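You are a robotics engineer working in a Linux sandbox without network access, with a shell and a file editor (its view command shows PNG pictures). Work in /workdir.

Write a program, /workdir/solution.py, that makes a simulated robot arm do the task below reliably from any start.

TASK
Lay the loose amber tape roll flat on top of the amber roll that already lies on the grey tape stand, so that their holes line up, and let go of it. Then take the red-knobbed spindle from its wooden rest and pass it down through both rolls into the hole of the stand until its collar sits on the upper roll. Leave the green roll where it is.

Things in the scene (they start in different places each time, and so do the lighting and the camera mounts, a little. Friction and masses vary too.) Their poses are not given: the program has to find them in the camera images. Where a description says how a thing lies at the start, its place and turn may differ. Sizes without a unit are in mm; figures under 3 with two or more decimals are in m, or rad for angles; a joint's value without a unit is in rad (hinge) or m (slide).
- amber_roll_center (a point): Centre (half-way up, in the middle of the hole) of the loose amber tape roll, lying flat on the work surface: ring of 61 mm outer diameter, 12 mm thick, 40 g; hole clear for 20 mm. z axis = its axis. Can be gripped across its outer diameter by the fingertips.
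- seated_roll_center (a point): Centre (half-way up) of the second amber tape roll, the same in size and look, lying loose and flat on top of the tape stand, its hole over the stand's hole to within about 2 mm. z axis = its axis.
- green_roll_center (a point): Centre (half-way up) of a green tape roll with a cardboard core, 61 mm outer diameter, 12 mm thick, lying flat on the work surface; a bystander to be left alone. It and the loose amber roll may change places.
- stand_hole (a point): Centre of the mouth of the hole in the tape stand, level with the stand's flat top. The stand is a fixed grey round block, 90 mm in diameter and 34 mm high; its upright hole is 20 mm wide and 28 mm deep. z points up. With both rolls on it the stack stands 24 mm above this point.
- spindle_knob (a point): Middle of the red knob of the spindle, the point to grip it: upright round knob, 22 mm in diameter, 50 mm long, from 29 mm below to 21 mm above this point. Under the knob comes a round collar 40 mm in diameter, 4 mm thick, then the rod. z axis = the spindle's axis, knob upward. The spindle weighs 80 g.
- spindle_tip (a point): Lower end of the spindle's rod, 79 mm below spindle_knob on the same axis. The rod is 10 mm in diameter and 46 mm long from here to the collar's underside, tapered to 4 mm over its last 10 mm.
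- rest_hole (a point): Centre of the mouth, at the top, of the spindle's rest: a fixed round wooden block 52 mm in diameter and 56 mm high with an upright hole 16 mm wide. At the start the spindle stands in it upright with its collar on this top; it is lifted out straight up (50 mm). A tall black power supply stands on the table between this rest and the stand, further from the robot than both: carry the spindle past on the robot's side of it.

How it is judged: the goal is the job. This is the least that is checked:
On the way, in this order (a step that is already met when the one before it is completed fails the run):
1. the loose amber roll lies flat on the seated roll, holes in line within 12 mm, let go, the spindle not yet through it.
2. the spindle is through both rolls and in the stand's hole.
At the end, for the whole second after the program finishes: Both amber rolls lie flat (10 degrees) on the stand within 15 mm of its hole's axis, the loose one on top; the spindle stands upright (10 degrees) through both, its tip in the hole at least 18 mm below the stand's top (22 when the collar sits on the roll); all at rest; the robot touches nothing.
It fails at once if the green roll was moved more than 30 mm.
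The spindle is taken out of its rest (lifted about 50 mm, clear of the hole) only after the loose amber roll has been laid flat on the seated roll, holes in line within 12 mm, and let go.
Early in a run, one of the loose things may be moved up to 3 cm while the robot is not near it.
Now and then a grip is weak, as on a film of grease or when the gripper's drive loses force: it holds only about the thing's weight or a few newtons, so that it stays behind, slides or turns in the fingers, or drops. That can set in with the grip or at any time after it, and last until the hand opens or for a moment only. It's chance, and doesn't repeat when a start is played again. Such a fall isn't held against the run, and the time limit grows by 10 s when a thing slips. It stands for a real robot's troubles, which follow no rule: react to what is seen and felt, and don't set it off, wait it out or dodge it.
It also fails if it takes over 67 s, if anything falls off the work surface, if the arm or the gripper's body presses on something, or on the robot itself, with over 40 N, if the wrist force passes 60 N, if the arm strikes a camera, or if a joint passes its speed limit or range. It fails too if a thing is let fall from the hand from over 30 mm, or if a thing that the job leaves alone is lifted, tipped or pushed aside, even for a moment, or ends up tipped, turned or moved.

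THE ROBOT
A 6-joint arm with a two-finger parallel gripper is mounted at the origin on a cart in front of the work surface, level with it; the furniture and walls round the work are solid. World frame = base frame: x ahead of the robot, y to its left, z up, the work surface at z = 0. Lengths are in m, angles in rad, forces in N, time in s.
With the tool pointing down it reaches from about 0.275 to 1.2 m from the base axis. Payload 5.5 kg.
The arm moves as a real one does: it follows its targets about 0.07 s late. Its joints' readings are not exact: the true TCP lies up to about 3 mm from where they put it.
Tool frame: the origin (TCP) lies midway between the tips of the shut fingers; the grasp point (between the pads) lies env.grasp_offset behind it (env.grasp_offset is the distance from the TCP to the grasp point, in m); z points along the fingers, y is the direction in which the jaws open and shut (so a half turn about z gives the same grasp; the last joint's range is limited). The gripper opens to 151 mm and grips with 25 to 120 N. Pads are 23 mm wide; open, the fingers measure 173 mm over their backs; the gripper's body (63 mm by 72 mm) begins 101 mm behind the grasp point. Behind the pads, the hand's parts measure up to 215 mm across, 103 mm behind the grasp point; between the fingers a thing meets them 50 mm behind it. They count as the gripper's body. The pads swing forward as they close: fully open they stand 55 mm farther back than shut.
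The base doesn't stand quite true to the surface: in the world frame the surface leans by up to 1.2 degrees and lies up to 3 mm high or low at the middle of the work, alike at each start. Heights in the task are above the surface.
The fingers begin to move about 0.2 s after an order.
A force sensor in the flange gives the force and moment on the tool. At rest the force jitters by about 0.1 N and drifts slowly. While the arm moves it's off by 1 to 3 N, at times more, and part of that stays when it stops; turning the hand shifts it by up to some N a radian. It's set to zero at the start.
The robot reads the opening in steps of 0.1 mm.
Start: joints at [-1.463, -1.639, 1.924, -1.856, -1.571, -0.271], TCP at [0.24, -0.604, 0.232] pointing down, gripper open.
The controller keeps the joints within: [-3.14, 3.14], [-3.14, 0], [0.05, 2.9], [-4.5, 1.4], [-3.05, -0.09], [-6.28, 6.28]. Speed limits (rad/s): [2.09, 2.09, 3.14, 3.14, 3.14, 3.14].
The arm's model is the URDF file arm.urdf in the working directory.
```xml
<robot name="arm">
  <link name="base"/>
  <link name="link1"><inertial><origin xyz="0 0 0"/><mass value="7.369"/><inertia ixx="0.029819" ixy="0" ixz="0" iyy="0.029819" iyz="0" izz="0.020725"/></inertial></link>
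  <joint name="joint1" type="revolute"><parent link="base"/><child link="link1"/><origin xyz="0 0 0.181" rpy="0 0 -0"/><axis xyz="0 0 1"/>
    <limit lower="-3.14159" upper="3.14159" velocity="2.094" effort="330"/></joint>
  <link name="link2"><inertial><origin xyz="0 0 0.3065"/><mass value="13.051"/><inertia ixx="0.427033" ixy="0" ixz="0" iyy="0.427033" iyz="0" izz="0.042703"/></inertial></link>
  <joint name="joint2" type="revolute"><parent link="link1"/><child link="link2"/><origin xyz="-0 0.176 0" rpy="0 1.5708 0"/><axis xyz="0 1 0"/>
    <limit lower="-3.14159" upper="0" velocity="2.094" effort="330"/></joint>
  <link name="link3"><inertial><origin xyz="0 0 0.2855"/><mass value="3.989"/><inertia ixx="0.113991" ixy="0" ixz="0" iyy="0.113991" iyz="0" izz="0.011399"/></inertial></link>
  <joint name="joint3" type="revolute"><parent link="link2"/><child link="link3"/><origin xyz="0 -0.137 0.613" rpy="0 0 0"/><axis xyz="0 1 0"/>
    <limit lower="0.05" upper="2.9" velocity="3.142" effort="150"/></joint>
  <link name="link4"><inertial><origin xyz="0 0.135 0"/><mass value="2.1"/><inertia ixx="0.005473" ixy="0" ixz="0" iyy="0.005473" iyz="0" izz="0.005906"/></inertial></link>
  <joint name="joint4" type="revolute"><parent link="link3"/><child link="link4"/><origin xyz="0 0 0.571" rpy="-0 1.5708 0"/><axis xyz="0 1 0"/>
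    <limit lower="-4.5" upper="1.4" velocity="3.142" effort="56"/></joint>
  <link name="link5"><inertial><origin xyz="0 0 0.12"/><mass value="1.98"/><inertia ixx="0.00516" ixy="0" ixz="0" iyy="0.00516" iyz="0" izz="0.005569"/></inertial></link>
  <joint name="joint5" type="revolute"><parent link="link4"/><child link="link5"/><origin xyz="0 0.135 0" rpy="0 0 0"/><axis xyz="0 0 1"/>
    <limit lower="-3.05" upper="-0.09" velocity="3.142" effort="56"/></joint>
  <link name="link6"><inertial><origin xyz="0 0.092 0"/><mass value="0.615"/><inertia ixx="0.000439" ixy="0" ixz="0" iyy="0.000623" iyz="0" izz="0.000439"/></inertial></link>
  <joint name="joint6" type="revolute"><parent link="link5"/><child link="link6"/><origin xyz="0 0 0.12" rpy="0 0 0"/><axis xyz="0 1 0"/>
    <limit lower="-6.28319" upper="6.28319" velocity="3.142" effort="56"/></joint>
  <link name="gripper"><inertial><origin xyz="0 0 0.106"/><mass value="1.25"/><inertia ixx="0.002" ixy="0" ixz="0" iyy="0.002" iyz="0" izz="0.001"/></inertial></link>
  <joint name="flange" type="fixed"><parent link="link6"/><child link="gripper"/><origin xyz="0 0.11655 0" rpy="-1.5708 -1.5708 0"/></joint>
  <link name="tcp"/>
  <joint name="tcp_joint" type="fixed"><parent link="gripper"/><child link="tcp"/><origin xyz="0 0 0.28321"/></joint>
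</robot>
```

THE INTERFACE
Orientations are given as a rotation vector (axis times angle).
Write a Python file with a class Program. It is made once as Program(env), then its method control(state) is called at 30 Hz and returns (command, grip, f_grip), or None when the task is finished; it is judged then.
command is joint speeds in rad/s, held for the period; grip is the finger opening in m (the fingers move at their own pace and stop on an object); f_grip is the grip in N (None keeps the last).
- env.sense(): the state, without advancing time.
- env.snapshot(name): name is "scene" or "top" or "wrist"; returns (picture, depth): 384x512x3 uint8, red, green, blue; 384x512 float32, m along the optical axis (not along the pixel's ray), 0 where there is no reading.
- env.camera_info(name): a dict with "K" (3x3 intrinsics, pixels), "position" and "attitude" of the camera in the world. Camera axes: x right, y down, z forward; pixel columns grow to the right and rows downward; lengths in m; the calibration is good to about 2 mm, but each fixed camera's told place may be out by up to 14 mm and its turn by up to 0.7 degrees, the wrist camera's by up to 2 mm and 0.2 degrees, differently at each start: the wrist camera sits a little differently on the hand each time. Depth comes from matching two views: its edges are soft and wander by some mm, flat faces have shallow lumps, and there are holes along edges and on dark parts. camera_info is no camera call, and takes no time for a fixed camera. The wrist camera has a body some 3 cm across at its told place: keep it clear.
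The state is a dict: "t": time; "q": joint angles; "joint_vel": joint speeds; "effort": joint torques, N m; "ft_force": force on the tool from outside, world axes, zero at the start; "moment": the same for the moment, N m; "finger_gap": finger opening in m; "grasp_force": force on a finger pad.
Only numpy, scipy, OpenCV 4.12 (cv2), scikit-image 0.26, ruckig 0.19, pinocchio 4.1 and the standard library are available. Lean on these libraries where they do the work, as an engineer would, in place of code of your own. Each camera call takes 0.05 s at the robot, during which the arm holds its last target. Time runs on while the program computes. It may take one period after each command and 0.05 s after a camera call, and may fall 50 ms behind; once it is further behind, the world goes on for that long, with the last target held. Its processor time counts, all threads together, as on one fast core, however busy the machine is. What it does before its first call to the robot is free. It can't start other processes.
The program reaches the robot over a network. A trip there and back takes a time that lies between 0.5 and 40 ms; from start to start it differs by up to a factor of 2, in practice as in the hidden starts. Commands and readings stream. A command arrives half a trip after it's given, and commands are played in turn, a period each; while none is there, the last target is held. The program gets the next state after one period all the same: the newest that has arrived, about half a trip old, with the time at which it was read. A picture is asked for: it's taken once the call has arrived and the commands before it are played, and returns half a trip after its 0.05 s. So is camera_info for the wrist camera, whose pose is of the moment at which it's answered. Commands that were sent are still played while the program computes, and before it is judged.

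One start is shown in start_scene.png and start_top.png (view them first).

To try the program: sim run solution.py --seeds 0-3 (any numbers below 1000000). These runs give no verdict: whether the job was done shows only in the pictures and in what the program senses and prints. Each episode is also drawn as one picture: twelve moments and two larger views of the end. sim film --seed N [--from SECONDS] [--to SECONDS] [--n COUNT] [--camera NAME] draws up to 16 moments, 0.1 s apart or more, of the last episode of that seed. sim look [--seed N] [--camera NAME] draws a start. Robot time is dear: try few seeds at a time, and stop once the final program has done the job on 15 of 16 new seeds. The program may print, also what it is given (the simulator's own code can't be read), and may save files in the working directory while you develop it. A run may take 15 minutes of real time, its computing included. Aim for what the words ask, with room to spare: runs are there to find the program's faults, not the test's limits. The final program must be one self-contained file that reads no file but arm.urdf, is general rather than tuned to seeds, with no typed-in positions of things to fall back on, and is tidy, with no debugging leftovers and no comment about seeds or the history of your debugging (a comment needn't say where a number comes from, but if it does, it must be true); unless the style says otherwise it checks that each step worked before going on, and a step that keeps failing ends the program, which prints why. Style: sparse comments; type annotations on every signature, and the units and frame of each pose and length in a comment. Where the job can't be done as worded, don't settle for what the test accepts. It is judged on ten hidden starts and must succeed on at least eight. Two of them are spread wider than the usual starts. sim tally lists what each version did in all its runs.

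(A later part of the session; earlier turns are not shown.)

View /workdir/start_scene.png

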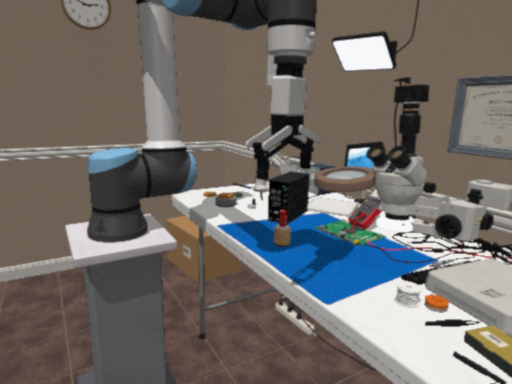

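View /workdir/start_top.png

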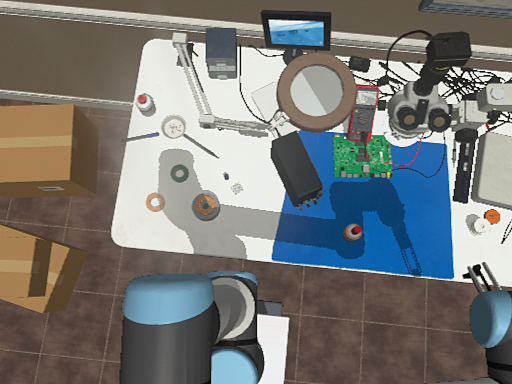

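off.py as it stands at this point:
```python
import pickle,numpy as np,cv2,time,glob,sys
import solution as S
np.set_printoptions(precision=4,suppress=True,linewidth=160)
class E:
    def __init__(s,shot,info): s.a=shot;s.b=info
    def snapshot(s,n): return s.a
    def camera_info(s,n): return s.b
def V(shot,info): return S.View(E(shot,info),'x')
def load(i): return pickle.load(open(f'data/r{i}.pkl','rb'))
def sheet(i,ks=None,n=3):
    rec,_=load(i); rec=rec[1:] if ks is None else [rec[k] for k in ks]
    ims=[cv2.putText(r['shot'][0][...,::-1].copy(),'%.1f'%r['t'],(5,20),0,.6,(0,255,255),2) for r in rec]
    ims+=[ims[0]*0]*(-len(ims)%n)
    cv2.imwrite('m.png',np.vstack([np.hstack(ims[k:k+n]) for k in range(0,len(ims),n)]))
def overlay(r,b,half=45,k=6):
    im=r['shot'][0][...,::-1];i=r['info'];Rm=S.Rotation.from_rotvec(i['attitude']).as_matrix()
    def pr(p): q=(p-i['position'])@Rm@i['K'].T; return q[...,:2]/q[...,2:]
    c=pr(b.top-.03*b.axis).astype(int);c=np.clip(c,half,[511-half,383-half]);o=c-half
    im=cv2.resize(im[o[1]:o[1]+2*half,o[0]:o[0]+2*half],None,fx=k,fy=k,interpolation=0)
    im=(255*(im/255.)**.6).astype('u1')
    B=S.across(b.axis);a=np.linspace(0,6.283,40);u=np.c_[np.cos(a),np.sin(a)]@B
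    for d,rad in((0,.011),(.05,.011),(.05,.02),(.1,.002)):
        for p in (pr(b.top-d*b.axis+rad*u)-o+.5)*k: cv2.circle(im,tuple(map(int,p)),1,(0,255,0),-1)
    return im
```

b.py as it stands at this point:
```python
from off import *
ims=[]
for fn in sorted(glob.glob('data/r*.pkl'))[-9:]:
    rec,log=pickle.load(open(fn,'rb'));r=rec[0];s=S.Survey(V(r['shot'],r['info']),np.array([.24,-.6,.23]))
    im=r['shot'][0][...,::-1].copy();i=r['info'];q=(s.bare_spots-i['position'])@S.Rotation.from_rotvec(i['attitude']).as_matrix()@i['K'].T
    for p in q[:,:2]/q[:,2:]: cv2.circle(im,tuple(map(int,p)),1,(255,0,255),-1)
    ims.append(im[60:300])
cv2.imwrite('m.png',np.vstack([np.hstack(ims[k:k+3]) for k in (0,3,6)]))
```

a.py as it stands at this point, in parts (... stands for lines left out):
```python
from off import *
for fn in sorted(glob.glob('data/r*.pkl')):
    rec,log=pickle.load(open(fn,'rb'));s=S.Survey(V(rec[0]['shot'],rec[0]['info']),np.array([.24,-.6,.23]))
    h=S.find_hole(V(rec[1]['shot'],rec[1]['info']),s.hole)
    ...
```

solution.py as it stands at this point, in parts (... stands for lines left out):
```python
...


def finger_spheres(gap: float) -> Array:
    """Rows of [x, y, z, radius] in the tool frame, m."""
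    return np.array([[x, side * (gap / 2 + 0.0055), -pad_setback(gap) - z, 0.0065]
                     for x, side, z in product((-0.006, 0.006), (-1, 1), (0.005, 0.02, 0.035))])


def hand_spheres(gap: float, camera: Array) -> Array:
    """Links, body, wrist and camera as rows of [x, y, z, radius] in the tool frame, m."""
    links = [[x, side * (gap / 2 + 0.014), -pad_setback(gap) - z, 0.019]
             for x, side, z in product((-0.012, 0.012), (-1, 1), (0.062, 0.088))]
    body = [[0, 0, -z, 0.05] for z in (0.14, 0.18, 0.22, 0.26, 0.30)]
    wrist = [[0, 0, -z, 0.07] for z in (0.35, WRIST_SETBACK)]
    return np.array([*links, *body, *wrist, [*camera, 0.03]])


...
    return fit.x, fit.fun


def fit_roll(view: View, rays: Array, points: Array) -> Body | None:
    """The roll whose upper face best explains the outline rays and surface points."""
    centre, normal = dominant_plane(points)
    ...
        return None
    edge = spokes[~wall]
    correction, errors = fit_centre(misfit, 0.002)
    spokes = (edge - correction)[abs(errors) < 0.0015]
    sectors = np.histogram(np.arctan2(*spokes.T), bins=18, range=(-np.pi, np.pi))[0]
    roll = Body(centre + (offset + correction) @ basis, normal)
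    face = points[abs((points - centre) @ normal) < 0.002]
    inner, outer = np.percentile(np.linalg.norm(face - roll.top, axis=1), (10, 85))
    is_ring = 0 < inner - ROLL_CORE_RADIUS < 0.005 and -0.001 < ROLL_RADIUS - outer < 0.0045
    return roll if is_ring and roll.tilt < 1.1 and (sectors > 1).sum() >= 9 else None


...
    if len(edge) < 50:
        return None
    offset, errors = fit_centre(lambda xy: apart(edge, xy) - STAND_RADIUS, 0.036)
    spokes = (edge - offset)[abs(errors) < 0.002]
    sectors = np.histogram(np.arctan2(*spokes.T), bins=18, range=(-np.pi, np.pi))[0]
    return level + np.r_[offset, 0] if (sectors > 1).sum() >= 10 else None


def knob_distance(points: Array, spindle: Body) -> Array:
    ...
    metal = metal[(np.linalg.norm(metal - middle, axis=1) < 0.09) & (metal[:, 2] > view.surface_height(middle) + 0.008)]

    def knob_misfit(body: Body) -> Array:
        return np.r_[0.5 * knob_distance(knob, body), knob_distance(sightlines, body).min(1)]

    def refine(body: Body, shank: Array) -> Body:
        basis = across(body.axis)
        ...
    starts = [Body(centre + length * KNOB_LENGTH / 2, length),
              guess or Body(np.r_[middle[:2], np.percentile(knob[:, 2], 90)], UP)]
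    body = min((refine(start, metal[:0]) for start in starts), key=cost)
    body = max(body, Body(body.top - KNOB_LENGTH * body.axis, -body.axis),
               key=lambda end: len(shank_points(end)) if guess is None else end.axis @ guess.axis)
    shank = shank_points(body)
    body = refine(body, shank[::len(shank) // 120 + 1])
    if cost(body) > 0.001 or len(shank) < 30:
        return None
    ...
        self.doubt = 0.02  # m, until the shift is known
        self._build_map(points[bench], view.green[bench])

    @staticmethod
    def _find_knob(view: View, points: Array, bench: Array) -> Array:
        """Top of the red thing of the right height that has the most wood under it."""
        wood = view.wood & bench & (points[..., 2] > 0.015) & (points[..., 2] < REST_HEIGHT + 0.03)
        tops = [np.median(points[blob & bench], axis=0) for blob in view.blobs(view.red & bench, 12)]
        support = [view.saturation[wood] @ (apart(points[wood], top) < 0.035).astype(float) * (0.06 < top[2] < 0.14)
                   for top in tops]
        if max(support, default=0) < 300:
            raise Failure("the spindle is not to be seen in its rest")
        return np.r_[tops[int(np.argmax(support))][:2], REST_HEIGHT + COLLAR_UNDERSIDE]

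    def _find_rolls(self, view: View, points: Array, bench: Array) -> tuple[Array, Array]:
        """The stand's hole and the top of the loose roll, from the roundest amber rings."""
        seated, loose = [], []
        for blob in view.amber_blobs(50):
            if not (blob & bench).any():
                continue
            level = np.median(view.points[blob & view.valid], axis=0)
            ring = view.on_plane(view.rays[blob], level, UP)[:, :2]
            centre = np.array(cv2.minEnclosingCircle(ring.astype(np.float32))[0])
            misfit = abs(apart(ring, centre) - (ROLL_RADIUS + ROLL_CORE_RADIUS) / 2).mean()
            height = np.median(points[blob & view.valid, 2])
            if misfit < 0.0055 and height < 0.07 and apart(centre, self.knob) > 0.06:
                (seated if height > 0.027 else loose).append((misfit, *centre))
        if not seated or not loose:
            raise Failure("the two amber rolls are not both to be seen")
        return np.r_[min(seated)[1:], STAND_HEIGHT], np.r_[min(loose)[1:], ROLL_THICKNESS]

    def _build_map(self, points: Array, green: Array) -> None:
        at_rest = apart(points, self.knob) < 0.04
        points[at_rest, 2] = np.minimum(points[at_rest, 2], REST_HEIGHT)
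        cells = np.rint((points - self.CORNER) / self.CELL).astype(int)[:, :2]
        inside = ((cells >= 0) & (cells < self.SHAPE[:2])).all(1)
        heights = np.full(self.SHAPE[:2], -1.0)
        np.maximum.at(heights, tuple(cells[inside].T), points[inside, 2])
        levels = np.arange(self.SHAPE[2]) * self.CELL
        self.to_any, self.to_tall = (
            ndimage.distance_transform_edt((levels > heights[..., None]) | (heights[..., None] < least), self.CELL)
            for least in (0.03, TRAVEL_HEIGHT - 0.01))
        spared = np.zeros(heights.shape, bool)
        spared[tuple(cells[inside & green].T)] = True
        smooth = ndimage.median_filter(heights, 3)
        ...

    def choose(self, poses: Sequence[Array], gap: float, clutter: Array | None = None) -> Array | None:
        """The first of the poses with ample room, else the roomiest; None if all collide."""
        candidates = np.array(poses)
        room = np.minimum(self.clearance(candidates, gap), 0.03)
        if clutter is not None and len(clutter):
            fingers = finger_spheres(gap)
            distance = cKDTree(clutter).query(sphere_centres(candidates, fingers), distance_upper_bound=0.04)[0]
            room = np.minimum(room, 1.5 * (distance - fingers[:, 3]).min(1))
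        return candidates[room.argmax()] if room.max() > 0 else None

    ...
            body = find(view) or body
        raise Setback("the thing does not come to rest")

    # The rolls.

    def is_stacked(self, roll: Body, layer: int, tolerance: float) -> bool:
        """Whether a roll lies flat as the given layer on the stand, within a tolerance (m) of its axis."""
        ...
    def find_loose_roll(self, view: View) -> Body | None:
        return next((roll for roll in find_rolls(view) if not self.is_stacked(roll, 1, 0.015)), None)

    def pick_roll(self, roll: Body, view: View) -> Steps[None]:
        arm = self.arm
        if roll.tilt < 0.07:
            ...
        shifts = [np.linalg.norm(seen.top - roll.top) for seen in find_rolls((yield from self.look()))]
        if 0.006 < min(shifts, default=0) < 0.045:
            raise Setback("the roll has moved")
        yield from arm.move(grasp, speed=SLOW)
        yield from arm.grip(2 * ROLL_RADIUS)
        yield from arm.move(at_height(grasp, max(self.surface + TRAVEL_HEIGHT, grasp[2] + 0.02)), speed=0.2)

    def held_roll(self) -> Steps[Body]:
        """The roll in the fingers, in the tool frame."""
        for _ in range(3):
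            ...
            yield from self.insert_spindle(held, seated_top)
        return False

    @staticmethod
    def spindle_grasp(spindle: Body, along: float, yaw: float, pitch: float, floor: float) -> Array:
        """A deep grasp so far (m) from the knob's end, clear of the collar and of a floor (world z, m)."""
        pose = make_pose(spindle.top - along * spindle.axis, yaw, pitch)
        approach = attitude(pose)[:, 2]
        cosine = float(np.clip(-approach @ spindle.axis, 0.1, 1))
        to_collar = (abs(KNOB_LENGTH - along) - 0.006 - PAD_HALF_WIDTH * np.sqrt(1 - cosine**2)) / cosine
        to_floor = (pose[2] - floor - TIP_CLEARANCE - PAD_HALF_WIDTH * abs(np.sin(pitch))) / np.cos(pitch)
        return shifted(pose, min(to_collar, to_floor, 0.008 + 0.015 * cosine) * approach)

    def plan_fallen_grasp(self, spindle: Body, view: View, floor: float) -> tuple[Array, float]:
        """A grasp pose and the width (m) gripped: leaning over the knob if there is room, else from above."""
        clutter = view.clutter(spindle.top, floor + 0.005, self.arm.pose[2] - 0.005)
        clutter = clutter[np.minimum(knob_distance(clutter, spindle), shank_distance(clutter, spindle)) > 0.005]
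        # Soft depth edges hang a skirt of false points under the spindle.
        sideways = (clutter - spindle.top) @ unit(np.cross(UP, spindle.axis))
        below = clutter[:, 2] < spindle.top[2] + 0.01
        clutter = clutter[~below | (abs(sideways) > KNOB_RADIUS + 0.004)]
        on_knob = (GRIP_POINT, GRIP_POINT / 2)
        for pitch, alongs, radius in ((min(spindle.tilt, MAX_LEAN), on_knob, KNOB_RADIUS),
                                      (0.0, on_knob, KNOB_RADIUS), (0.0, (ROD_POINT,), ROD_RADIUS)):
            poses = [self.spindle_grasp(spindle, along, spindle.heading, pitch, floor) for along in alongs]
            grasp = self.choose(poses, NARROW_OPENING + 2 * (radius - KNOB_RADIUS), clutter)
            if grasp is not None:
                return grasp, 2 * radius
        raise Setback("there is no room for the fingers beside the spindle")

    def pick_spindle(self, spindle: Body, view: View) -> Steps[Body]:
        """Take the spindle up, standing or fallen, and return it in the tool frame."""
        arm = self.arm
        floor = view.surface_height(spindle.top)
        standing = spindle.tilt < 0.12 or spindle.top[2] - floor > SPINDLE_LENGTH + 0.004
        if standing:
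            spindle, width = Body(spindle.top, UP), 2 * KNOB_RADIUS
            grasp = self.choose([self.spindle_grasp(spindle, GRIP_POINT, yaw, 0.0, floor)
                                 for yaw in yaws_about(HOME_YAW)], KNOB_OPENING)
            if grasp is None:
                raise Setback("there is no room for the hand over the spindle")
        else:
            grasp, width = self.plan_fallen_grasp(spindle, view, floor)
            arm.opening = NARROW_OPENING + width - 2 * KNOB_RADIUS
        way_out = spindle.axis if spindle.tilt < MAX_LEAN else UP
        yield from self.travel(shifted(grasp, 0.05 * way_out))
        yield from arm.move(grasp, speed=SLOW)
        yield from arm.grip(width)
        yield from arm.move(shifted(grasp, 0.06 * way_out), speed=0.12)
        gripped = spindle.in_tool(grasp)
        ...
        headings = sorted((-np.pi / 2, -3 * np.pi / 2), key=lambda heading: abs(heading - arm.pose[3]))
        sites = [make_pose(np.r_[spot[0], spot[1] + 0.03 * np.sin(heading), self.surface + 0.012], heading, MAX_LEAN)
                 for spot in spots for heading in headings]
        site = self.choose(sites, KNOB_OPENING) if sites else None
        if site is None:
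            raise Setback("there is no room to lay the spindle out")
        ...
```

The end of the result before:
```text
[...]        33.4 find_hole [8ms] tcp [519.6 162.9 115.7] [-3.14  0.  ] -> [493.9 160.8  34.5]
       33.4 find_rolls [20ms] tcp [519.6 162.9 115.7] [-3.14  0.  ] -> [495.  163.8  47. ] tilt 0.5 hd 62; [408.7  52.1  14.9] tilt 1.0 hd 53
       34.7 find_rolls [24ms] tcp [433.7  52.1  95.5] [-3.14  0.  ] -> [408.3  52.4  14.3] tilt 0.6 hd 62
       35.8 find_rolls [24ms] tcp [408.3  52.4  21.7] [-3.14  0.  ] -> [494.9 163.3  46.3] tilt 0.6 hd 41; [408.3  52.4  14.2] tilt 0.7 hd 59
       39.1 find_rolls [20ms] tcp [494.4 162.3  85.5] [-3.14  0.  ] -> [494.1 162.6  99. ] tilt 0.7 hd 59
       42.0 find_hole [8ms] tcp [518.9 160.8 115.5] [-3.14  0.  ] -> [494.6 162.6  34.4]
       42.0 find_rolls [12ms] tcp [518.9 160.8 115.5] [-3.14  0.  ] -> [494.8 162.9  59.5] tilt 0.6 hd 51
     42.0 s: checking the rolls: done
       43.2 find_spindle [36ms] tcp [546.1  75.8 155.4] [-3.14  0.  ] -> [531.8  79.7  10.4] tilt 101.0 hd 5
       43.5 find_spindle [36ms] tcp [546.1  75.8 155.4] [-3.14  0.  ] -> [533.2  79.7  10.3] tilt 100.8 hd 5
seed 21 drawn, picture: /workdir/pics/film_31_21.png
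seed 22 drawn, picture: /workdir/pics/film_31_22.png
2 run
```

View /workdir/pics/film_31_22.png

```bash
cd /workdir; sim film --seed 22 --from 43.4 --to 47.5 --n 12 --camera wrist
```

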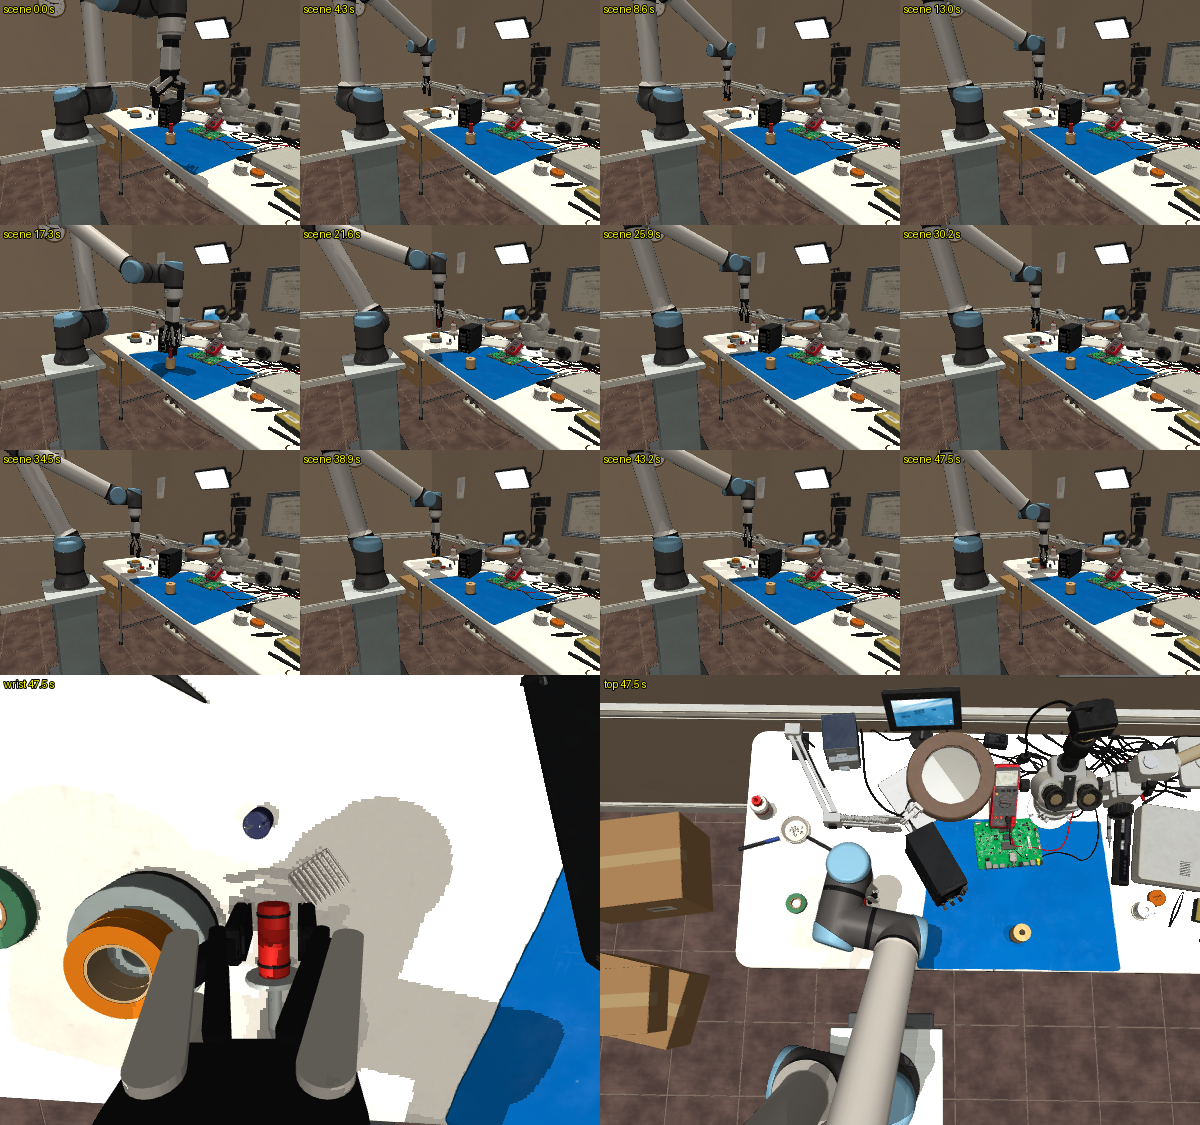

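```text
picture: /workdir/pics/part_3_22.png
```

View /workdir/pics/part_3_22.png

```bash
cd /workdir; sim film --seed 22 --from 46.9 --to 47.5 --n 6 --camera wrist
```

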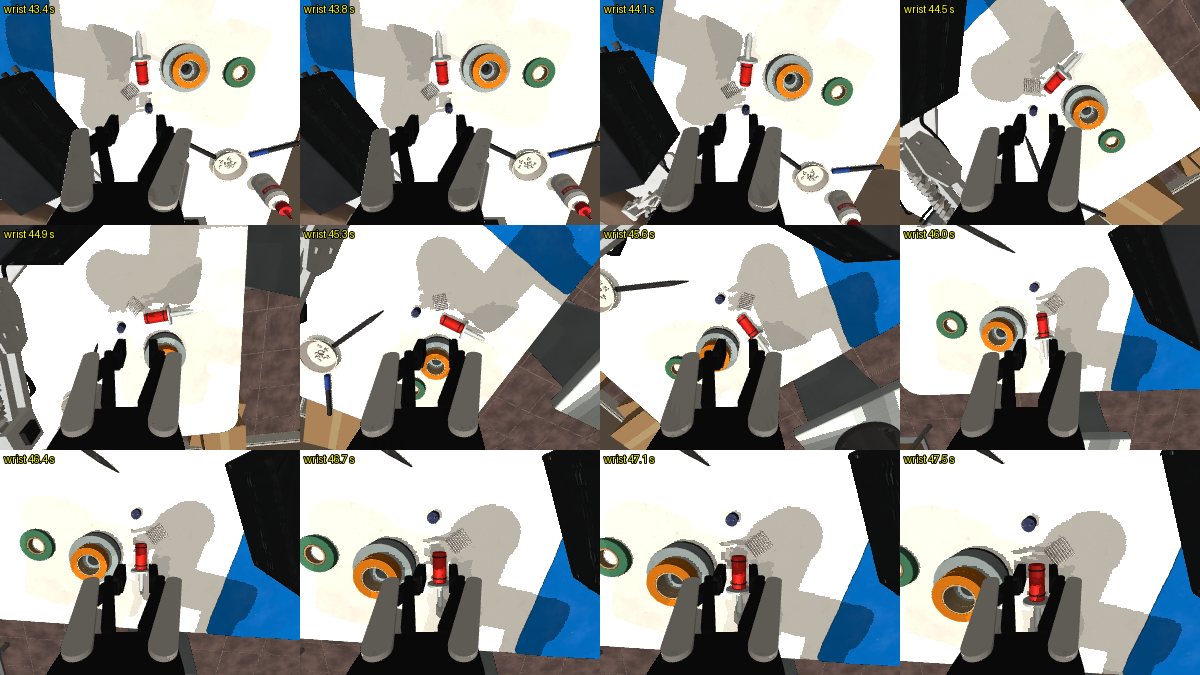

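```text
picture: /workdir/pics/part_4_22.png
```

View /workdir/pics/part_4_22.png

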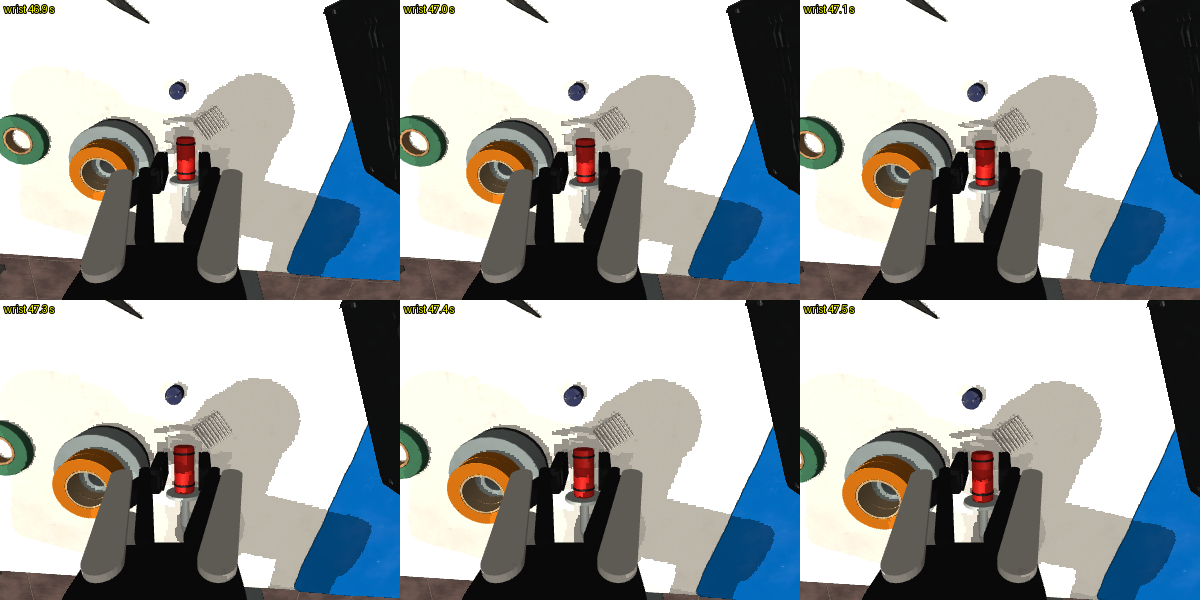

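```bash
cd /workdir; cat > a.py <<'E'
from off import *
o=[]
for i,t in ((25619748,22.1),(25619748,23.2),(25619748,38.0),(25619952,31.4),(25619952,32.5),(25619869,22.0),(25619869,36.8),(25619869,41.7)):
    rec,_=load(i);r=min(rec,key=lambda r:abs(r['t']-t));v=V(r['shot'],r['info']);b=S.find_spindle(v,r['pose'],.25,None if t<40 else S.Body(np.array([.383,-.126,.078]),np.array([0,-1.,0])));print(b)
    r['shot'][0][v.red]//=np.array([1,2,2],'u1');o.append(overlay(r,b,48,4))
cv2.imwrite('m.png',np.vstack([np.hstack(o[:4]),np.hstack(o[4:])]))
for i in (25000774,25709142,25197319):
    rec,_=load(i);r=rec[1];v=V(r['shot'],r['info']);h=S.find_hole(v,S.find_rolls(v)[0].top-[0,0,.012]);z=v.points[...,2]
    block=cv2.medianBlur((v.valid&(S.apart(v.points,h)<.07)&(z>h[2]-.006)).view('u1'),5).view(bool)
    e=(v.on_plane(v.outline(block,block&False),h,S.UP)-h)[:,:2];a=np.degrees(np.arctan2(e[:,1],e[:,0]));rr=np.hypot(*e.T)*1e3
    print([round(float(np.median(rr[(a>=k)&(a<k+20)&(rr>35)])),1) for k in range(-180,180,20)])
E
python a.py
```

View /workdir/m.png

```text
Body(top=array([0.4208, 0.043 , 0.0122]), axis=array([-0.0282,  0.9847, -0.1722]))
Body(top=array([0.4209, 0.0376, 0.013 ]), axis=array([-0.0328,  0.9831, -0.1803]))
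Body(top=array([ 0.4046, -0.0745,  0.0143]), axis=array([ 0.0003, -0.9879, -0.1552]))
Body(top=array([0.4189, 0.0264, 0.0136]), axis=array([ 0.1003,  0.9794, -0.175 ]))
Body(top=array([0.4186, 0.0218, 0.0142]), axis=array([ 0.0995,  0.9787, -0.1798]))
Body(top=array([ 0.3828, -0.0043,  0.0158]), axis=array([-0.6685,  0.7261, -0.1607]))
Body(top=array([ 0.3846, -0.1257,  0.0182]), axis=array([-0.0252, -0.9916, -0.1269]))
Body(top=array([ 0.3834, -0.1263,  0.0787]), axis=array([-0.0404, -0.9926, -0.1141]))
[44.7, 44.4, 44.6, 45.5, 45.3, 45.2, 162.4, 225.3, 278.0, 193.7, 145.6, 140.7, 42.8, 42.8, 42.8, 42.8, 43.1, 44.2]
[44.7, 43.9, 44.3, 89.2, 134.6, 183.9, 251.6, 156.5, 130.4, 114.4, 101.2, 57.8, 43.3, 44.1, 45.0, 44.8, 44.8, 44.8]
[43.9, 43.8, 44.5, 44.3, 45.3, 44.7, 172.7, 212.9, 260.5, 216.8, 165.8, 146.9, 43.5, 42.8, 42.5, 43.1, 43.3, 43.6]
```

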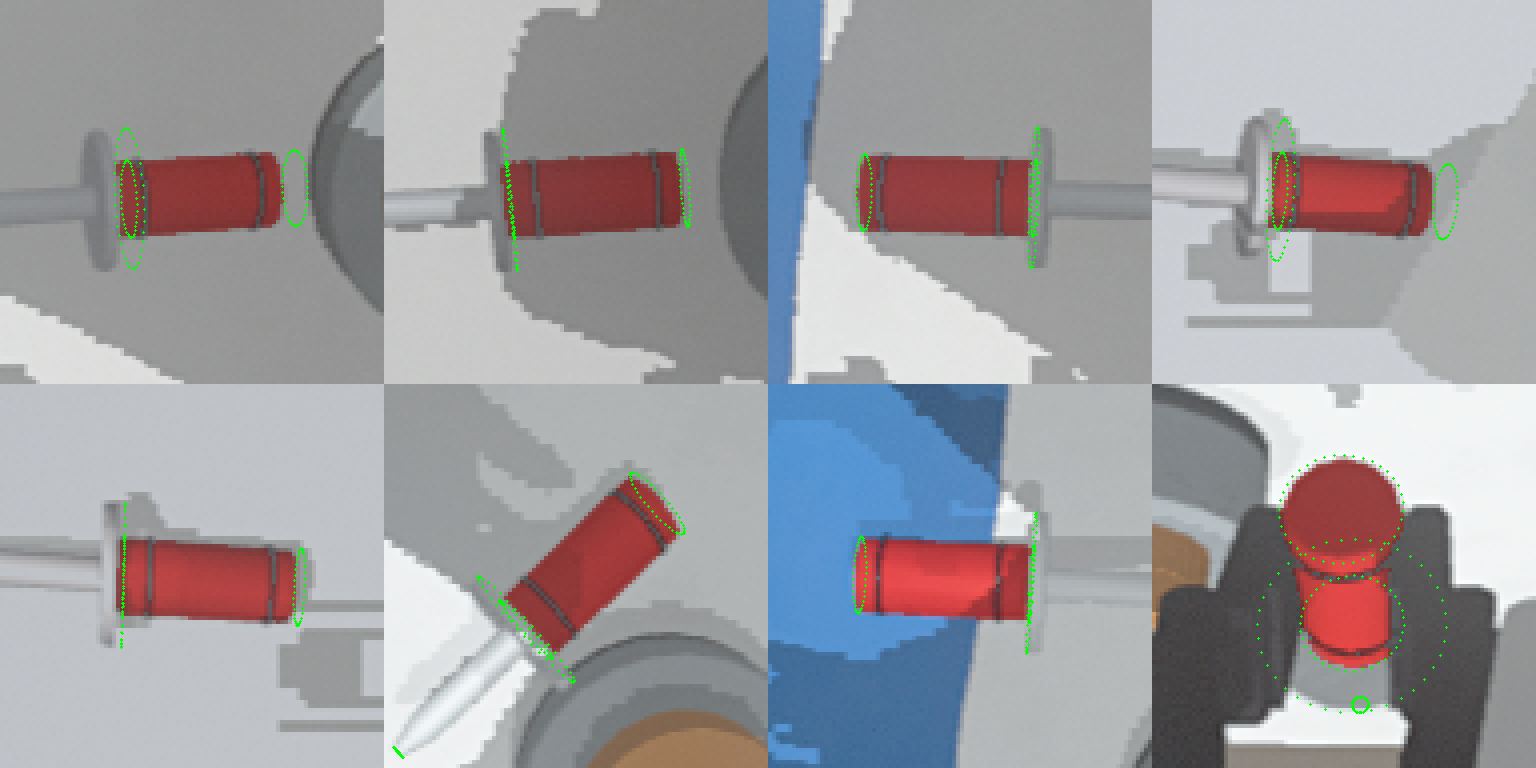

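```bash
cd /workdir; python - <<'E'
s=open('solution.py').read()
def rep(a,b,n=1):
    global s
    assert s.count(a)==n,(a,s.count(a)); s=s.replace(a,b)
rep('''    spokes = (edge - offset)[abs(errors) < 0.002]
    sectors = np.histogram(np.arctan2(*spokes.T), bins=18, range=(-np.pi, np.pi))[0]
    return level + np.r_[offset, 0] if (sectors > 1).sum() >= 10 else None
''','''    rim = edge[abs(errors) < 0.0045]
    if coverage(rim - offset) < 0.55:
        return None
    # Depth edges are soft, so the rim's apparent radius is fitted too.
    circle = least_squares(lambda c: apart(rim, c) - c[2], np.r_[offset, STAND_RADIUS], x_scale=0.001).x
    return level + np.r_[circle[:2], 0]
''')
rep('''    spokes = (edge - correction)[abs(errors) < 0.0015]
    sectors = np.histogram(np.arctan2(*spokes.T), bins=18, range=(-np.pi, np.pi))[0]
''','''    seen = coverage((edge - correction)[abs(errors) < 0.0015])
''')
rep("(sectors > 1).sum() >= 9","seen >= 0.5")
rep('''def fit_roll(''','''def coverage(spokes: Array) -> float:
    """The share of a full turn in which there are 2-D spokes."""
    return float((np.histogram(np.arctan2(*spokes.T), bins=18, range=(-np.pi, np.pi))[0] > 1).mean())


def fit_roll(''')
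rep('''        return np.r_[0.5 * knob_distance(knob, body), knob_distance(sightlines, body).min(1)]
''','''        distances = knob_distance(sightlines, body)
        outline = distances.min(1)
        if unit(view.origin - body.top) @ body.axis < 0.3:
            # Seen from the side or from below, the collar may hide the foot of the knob.
            nearest = sightlines[np.arange(len(rays)), distances.argmin(1)]
            outline[(outline < 0) & ((body.top - nearest) @ body.axis > 0.7 * KNOB_LENGTH)] *= 0.05
        return np.r_[0.5 * knob_distance(knob, body), outline]
''')
rep('''    body = max(body, Body(body.top - KNOB_LENGTH * body.axis, -body.axis),
               key=lambda end: len(shank_points(end)) if guess is None else end.axis @ guess.axis)
    shank''','''    body = max(body, Body(body.top - KNOB_LENGTH * body.axis, -body.axis),
               key=lambda end: len(shank_points(end)) if guess is None else end.axis @ guess.axis)
    body = refine(body, metal[:0])
    shank''')
rep('''        cells = np.rint(''','''        points[apart(points, self.hole) < ROLL_RADIUS, 2] = STAND_HEIGHT + 2 * ROLL_THICKNESS
        cells = np.rint(''')
rep('''            fingers = finger_spheres(gap)
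            distance = cKDTree(clutter).query(sphere_centres(candidates, fingers), distance_upper_bound=0.04)[0]
            room = np.minimum(room, 1.5 * (distance - fingers[:, 3]).min(1))''','''            spheres = np.vstack([finger_spheres(gap), link_spheres(gap)])
            distance = cKDTree(clutter).query(sphere_centres(candidates, spheres), distance_upper_bound=0.05)[0]
            room = np.minimum(room, 1.5 * (distance - spheres[:, 3]).min(1))''')
rep('''def hand_spheres(gap: float, camera: Array) -> Array:
    """Links, body, wrist and camera as rows of [x, y, z, radius] in the tool frame, m."""
    links = [[x, side * (gap / 2 + 0.014), -pad_setback(gap) - z, 0.019]
             for x, side, z in product((-0.012, 0.012), (-1, 1), (0.062, 0.088))]
''','''def link_spheres(gap: float) -> Array:
    """The fingers' linkage as rows of [x, y, z, radius] in the tool frame, m."""
    return np.array([[x, side * (gap / 2 + 0.016), -pad_setback(gap) - z, 0.019]
                     for x, side, z in product((-0.012, 0.012), (-1, 1), (0.058, 0.086))])


def hand_spheres(gap: float, camera: Array) -> Array:
    """Linkage, body, wrist and camera as rows of [x, y, z, radius] in the tool frame, m."""
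''')
rep("np.array([*links, *body","np.array([*link_spheres(gap), *body")
rep('''    """Rows of [x, y, z, radius] in the tool frame, m."""''','''    """The fingers as rows of [x, y, z, radius] in the tool frame, m."""''')
a=s.index("    def pick_roll(");b=s.index("    def held_roll(")
s=s[:a]+'''    @staticmethod
    def roll_grasps(roll: Body) -> list[Array]:
        """Fingertip grasps across a roll, best first: the jaws should close in the roll's plane."""
        yaws = np.r_[yaws_about(HOME_YAW)]
        if roll.tilt > 0:
            yaws = np.r_[roll.heading, roll.heading + np.pi, yaws]
        ranked = []
        for yaw, share in product(yaws, (1.0, 0.5, 0.0)):
            forward, sideways, _ = Rotation.from_euler("z", -yaw).apply(roll.axis)
            lean = np.arctan2(forward, roll.axis[2])
            pose = make_pose(roll.top - ROLL_THICKNESS / 2 * roll.axis, yaw, share * np.clip(lean, -MAX_LEAN, MAX_LEAN))
            depth = ROLL_THICKNESS / 2 - TIP_CLEARANCE + ROLL_RADIUS * abs(sideways) + pad_setback(2 * ROLL_RADIUS)
            if abs(sideways) < 0.3 and abs(lean - pose[4]) < 0.6:
                cost = 10 * abs(sideways) + 3 * abs(lean - pose[4]) + 0.3 * abs(pose[3] - HOME_YAW)
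                ranked.append((cost, shifted(pose, depth * attitude(pose)[:, 2])))
        return [pose for _, pose in sorted(ranked, key=lambda pair: pair[0])]

    def pick_roll(self, roll: Body, view: View) -> Steps[None]:
        arm = self.arm
        if roll.tilt < 0.07:
            roll = Body(roll.top, UP)
        lowest = roll.top[2] - ROLL_THICKNESS - ROLL_RADIUS * np.sin(roll.tilt)
        clutter = view.clutter(roll.top, max(view.surface_height(roll.top), lowest) + 0.004, arm.pose[2] - 0.005)
        clutter = clutter[cylinder_distance(clutter, roll, ROLL_RADIUS, 0, 3 * ROLL_THICKNESS) > 0.005]
        for opening in (ROLL_OPENING, 2 * ROLL_RADIUS + 0.01):
            grasp = self.choose(self.roll_grasps(roll), opening, clutter)
            if grasp is not None:
                break
        else:
            raise Setback("there is no room for the fingers beside the roll")
        arm.opening = opening
        yield from self.travel(shifted(grasp, -(0.022 + 0.5 * ROLL_RADIUS * roll.tilt) * attitude(grasp)[:, 2]))
        shifts = [seen.top - roll.top for seen in find_rolls((yield from self.look()))]
        shift = min(shifts, key=np.linalg.norm, default=np.zeros(3))
        if 0.006 < np.linalg.norm(shift) < 0.045:
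            raise Setback("the roll has moved")
        yield from self.take(grasp, 2 * ROLL_RADIUS)
        yield from arm.move(at_height(grasp, max(self.surface + TRAVEL_HEIGHT, grasp[2] + 0.02)), speed=0.2)

'''+s[b:]
rep("        yaws = np.r_[yaws_about(HOME_YAW)]","        yaws = yaws_about(HOME_YAW)")
rep('''    # The rolls.
''','''    def take(self, grasp: Array, width: float) -> Steps[None]:
        """Feel the way into a grasp pose and close on a thing of this width, m."""
        if (yield from self.arm.feel([grasp], PROBE, 1.5 * TOUCH_FORCE)):
            raise Setback("the hand met something as it reached in")
        yield from self.arm.grip(width)

    # The rolls.
''')
rep('''        yield from arm.move(grasp, speed=SLOW)
        yield from arm.grip(width)
''','''        seen = None if standing else find_spindle((yield from self.look()), grasp, 0.12, spindle)
        if seen is not None:
            shift = seen.top - spindle.top + (spindle.top - grasp[:3]) @ spindle.axis * (spindle.axis - seen.axis)
            if np.linalg.norm(shift) > 0.012:
                raise Setback("the spindle has moved")
            spindle, grasp = seen, shifted(grasp, shift * [1, 1, 0])
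        yield from arm.move(shifted(grasp, (0.012 if standing else 0.028) * way_out), speed=SLOW)
        yield from self.take(grasp, width)
''')
rep('''        candidates = np.array(poses)
''','''        if not poses:
            return None
        candidates = np.array(poses)
''')
rep("self.choose(sites, KNOB_OPENING) if sites else None","self.choose(sites, KNOB_OPENING)")
open('solution.py','w').write(s)
E
python a.py | head -8
cat > b.py <<'E'
from off import *
for fn in sorted(glob.glob('data/r*.pkl')):
    rec,log=pickle.load(open(fn,'rb'));s=S.Survey(V(rec[0]['shot'],rec[0]['info']),np.array([.24,-.6,.23]))
    v=V(rec[1]['shot'],rec[1]['info']);h=S.find_hole(v,s.hole)
    o=[S.find_hole(V(r['shot'],r['info']),h) for r in rec[2:] if S.apart(r['pose'],h)<.05 and r['pose'][2]>.1]
    print(fn[6:14],np.round((h-S.find_rolls(v)[0].top)*1e3,1),*[None if x is None else np.round((x-h)[:2]*1e3,1) for x in o[:6]])
for i,t in ((25854543,13.0),(25709142,15.2),(25709075,11.5),(25103333,4.3)):
    rec,log=load(i);r=min(rec,key=lambda r:abs(r['t']-t));v=V(r['shot'],r['info'])
    class En:
        def sense(s): return log[0][0]
    p=S.Program(En());p.survey=S.Survey(V(rec[0]['shot'],rec[0]['info']),np.array([.24,-.6,.23]));p.camera=np.array([.098,.017,-.223]);p.hole=S.find_hole(V(rec[1]['shot'],rec[1]['info']),p.survey.hole)
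    p.survey.shift=p.hole-p.survey.hole;p.survey.doubt=0;p.arm.pose=r['pose'];b=p.find_loose_roll(v)
    p.travel=lambda g: (print(b,g,p.arm.opening),(yield))
    try: next(p.pick_roll(b,v))
    except S.Setback as e: print(e)
E
python b.py
```

```text
Body(top=array([0.421 , 0.0369, 0.013 ]), axis=array([-0.0273,  0.9835, -0.179 ]))
Body(top=array([0.4209, 0.0362, 0.0132]), axis=array([-0.033 ,  0.9832, -0.1796]))
Body(top=array([ 0.4046, -0.0745,  0.0143]), axis=array([ 0.0003, -0.9879, -0.1552]))
Body(top=array([0.4188, 0.0235, 0.014 ]), axis=array([ 0.1034,  0.9785, -0.1783]))
Body(top=array([0.4184, 0.0199, 0.0144]), axis=array([ 0.1002,  0.9778, -0.184 ]))
Body(top=array([ 0.383 , -0.0044,  0.0158]), axis=array([-0.6668,  0.7272, -0.1629]))
Body(top=array([ 0.3847, -0.1256,  0.0183]), axis=array([-0.0231, -0.992 , -0.1243]))
Body(top=array([ 0.3834, -0.1263,  0.0787]), axis=array([-0.0404, -0.9926, -0.1141]))
25000774 [ -0.7   0.8 -12.5] [-0.5 -0. ] [-1.  0.] [-0.3  0.3]
25103232 [ -0.5  -0.1 -12.6] [-0.2 -0.2] [-0.5 -0.2] [0.3 0. ]
25103333 [ -2.4   0.3 -12.6] [ 0.1 -0.1] [0.1 0.1] [0.  0.4] [0.3 0.3] [0.2 0.1]
25103406 [  0.2   0.7 -12.5] [-0.4 -0.3] [-0.3 -0.2] [-0.2 -0.2]
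25103414 [ -0.   -1.3 -12.6] [-0.2 -0.1] [-0.7  0. ] [-0.1  0.1]
25197319 [  0.4  -0.8 -12.5] [-0.2 -0. ] [-1.8 -0. ] [-0.4 -0. ] [-1.8  0. ] [-1.9  0.2] [-0.3 -0.2]
25197360 [ -0.7  -1.1 -12.5] [-0.3  0. ] [-0.7 -0.1] [-0.6  0.2]
25197376 [ -1.8  -0.6 -12.5] [-0.8  0.4] [-0.9 -0.1] [0.1 0. ]
25197417 [ -2.2   0.6 -12.5] [-0.1  0.1] [-0.4 -0. ] [0.1 0. ]
25230027 [ -0.   -0.7 -12.5] [-0.1  0.2] [-1.  -0.4] [ 0.1 -0.3]
25230371 [ -2.4   1.  -12.5] [-0.2 -0.1] [-0.4 -0.1] [ 0.2 -0. ]
25455541 [ -2.1  -1.6 -12.4] [-0.3 -0.1] [-0.8  0.5]
25455542 [ -0.1  -0.7 -12.6] [-0.2 -0.3] [-0.8 -0.3] [ 0.  -0.6]
25455620 [ -0.3  -0.1 -12.5] [-0.3 -0.2]
25619748 [ -0.5  -0.1 -12.6] [-0.3 -0.2] [ 0.1 -0.1] None [-0.3 -0.4]
25619869 [ -2.1  -1.6 -12.4] [-0.6  0. ] [-0.1  0.2] None [-0.7 -0.1]
25619952 [  0.   -1.  -12.5] [-0.3 -0.1] [-0.3 -0.1] [-0.3 -0.5] [-0.2 -0.3] None [-0.2 -0.5]
25709075 [  0.2   0.9 -12.5] [-0.2  0.2] [-0.2  0.3] [-0.8  0.2] [0.2 0.1]
25709142 [ -0.4  -0.  -12.6] [-0.2 -0.5] [-0.5 -0.5] [-0.6 -0.8] [-0.4 -0.6]
25709182 [  0.4   1.  -12.6] [-0.2  0.2] [-0.2  0.1] [-1.  -0.2] [-0.3 -0.6]
25854543 [ -0.5  -0.1 -12.6] [-0.5 -0.7] [-0.6 -0.7] [-0.5 -0.9] [-0.4 -0.4] [-0.4 -0.2] [-0.5 -0.6]
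25885532 [ -0.8   1.  -12.5] [-0.2 -0.1] [-0.7  0.1] [-0.4 -0.2]
25912639 [ -1.3   1.1 -12.6] [-0.3  0.2] [-0.9  0.5] [-0.1  0.4]
Body(top=array([0.555 , 0.0247, 0.0249]), axis=array([ 0.102 , -0.2905,  0.9514])) [ 0.556   0.0262  0.029  -3.3161 -0.1573] 0.085
Body(top=array([0.5146, 0.0322, 0.0356]), axis=array([0.4135, 0.6721, 0.6143])) [ 0.5177  0.0372  0.057  -2.1224 -0.4   ] 0.085
Body(top=array([0.5285, 0.2164, 0.015 ]), axis=array([0.0061, 0.0102, 0.9999])) [ 0.5285  0.2164  0.0224 -1.7453  0.    ] 0.085
Body(top=array([0.454 , 0.2624, 0.0146]), axis=array([-0.0005,  0.011 ,  0.9999])) [ 0.454   0.2624  0.022  -2.2689  0.    ] 0.085
```

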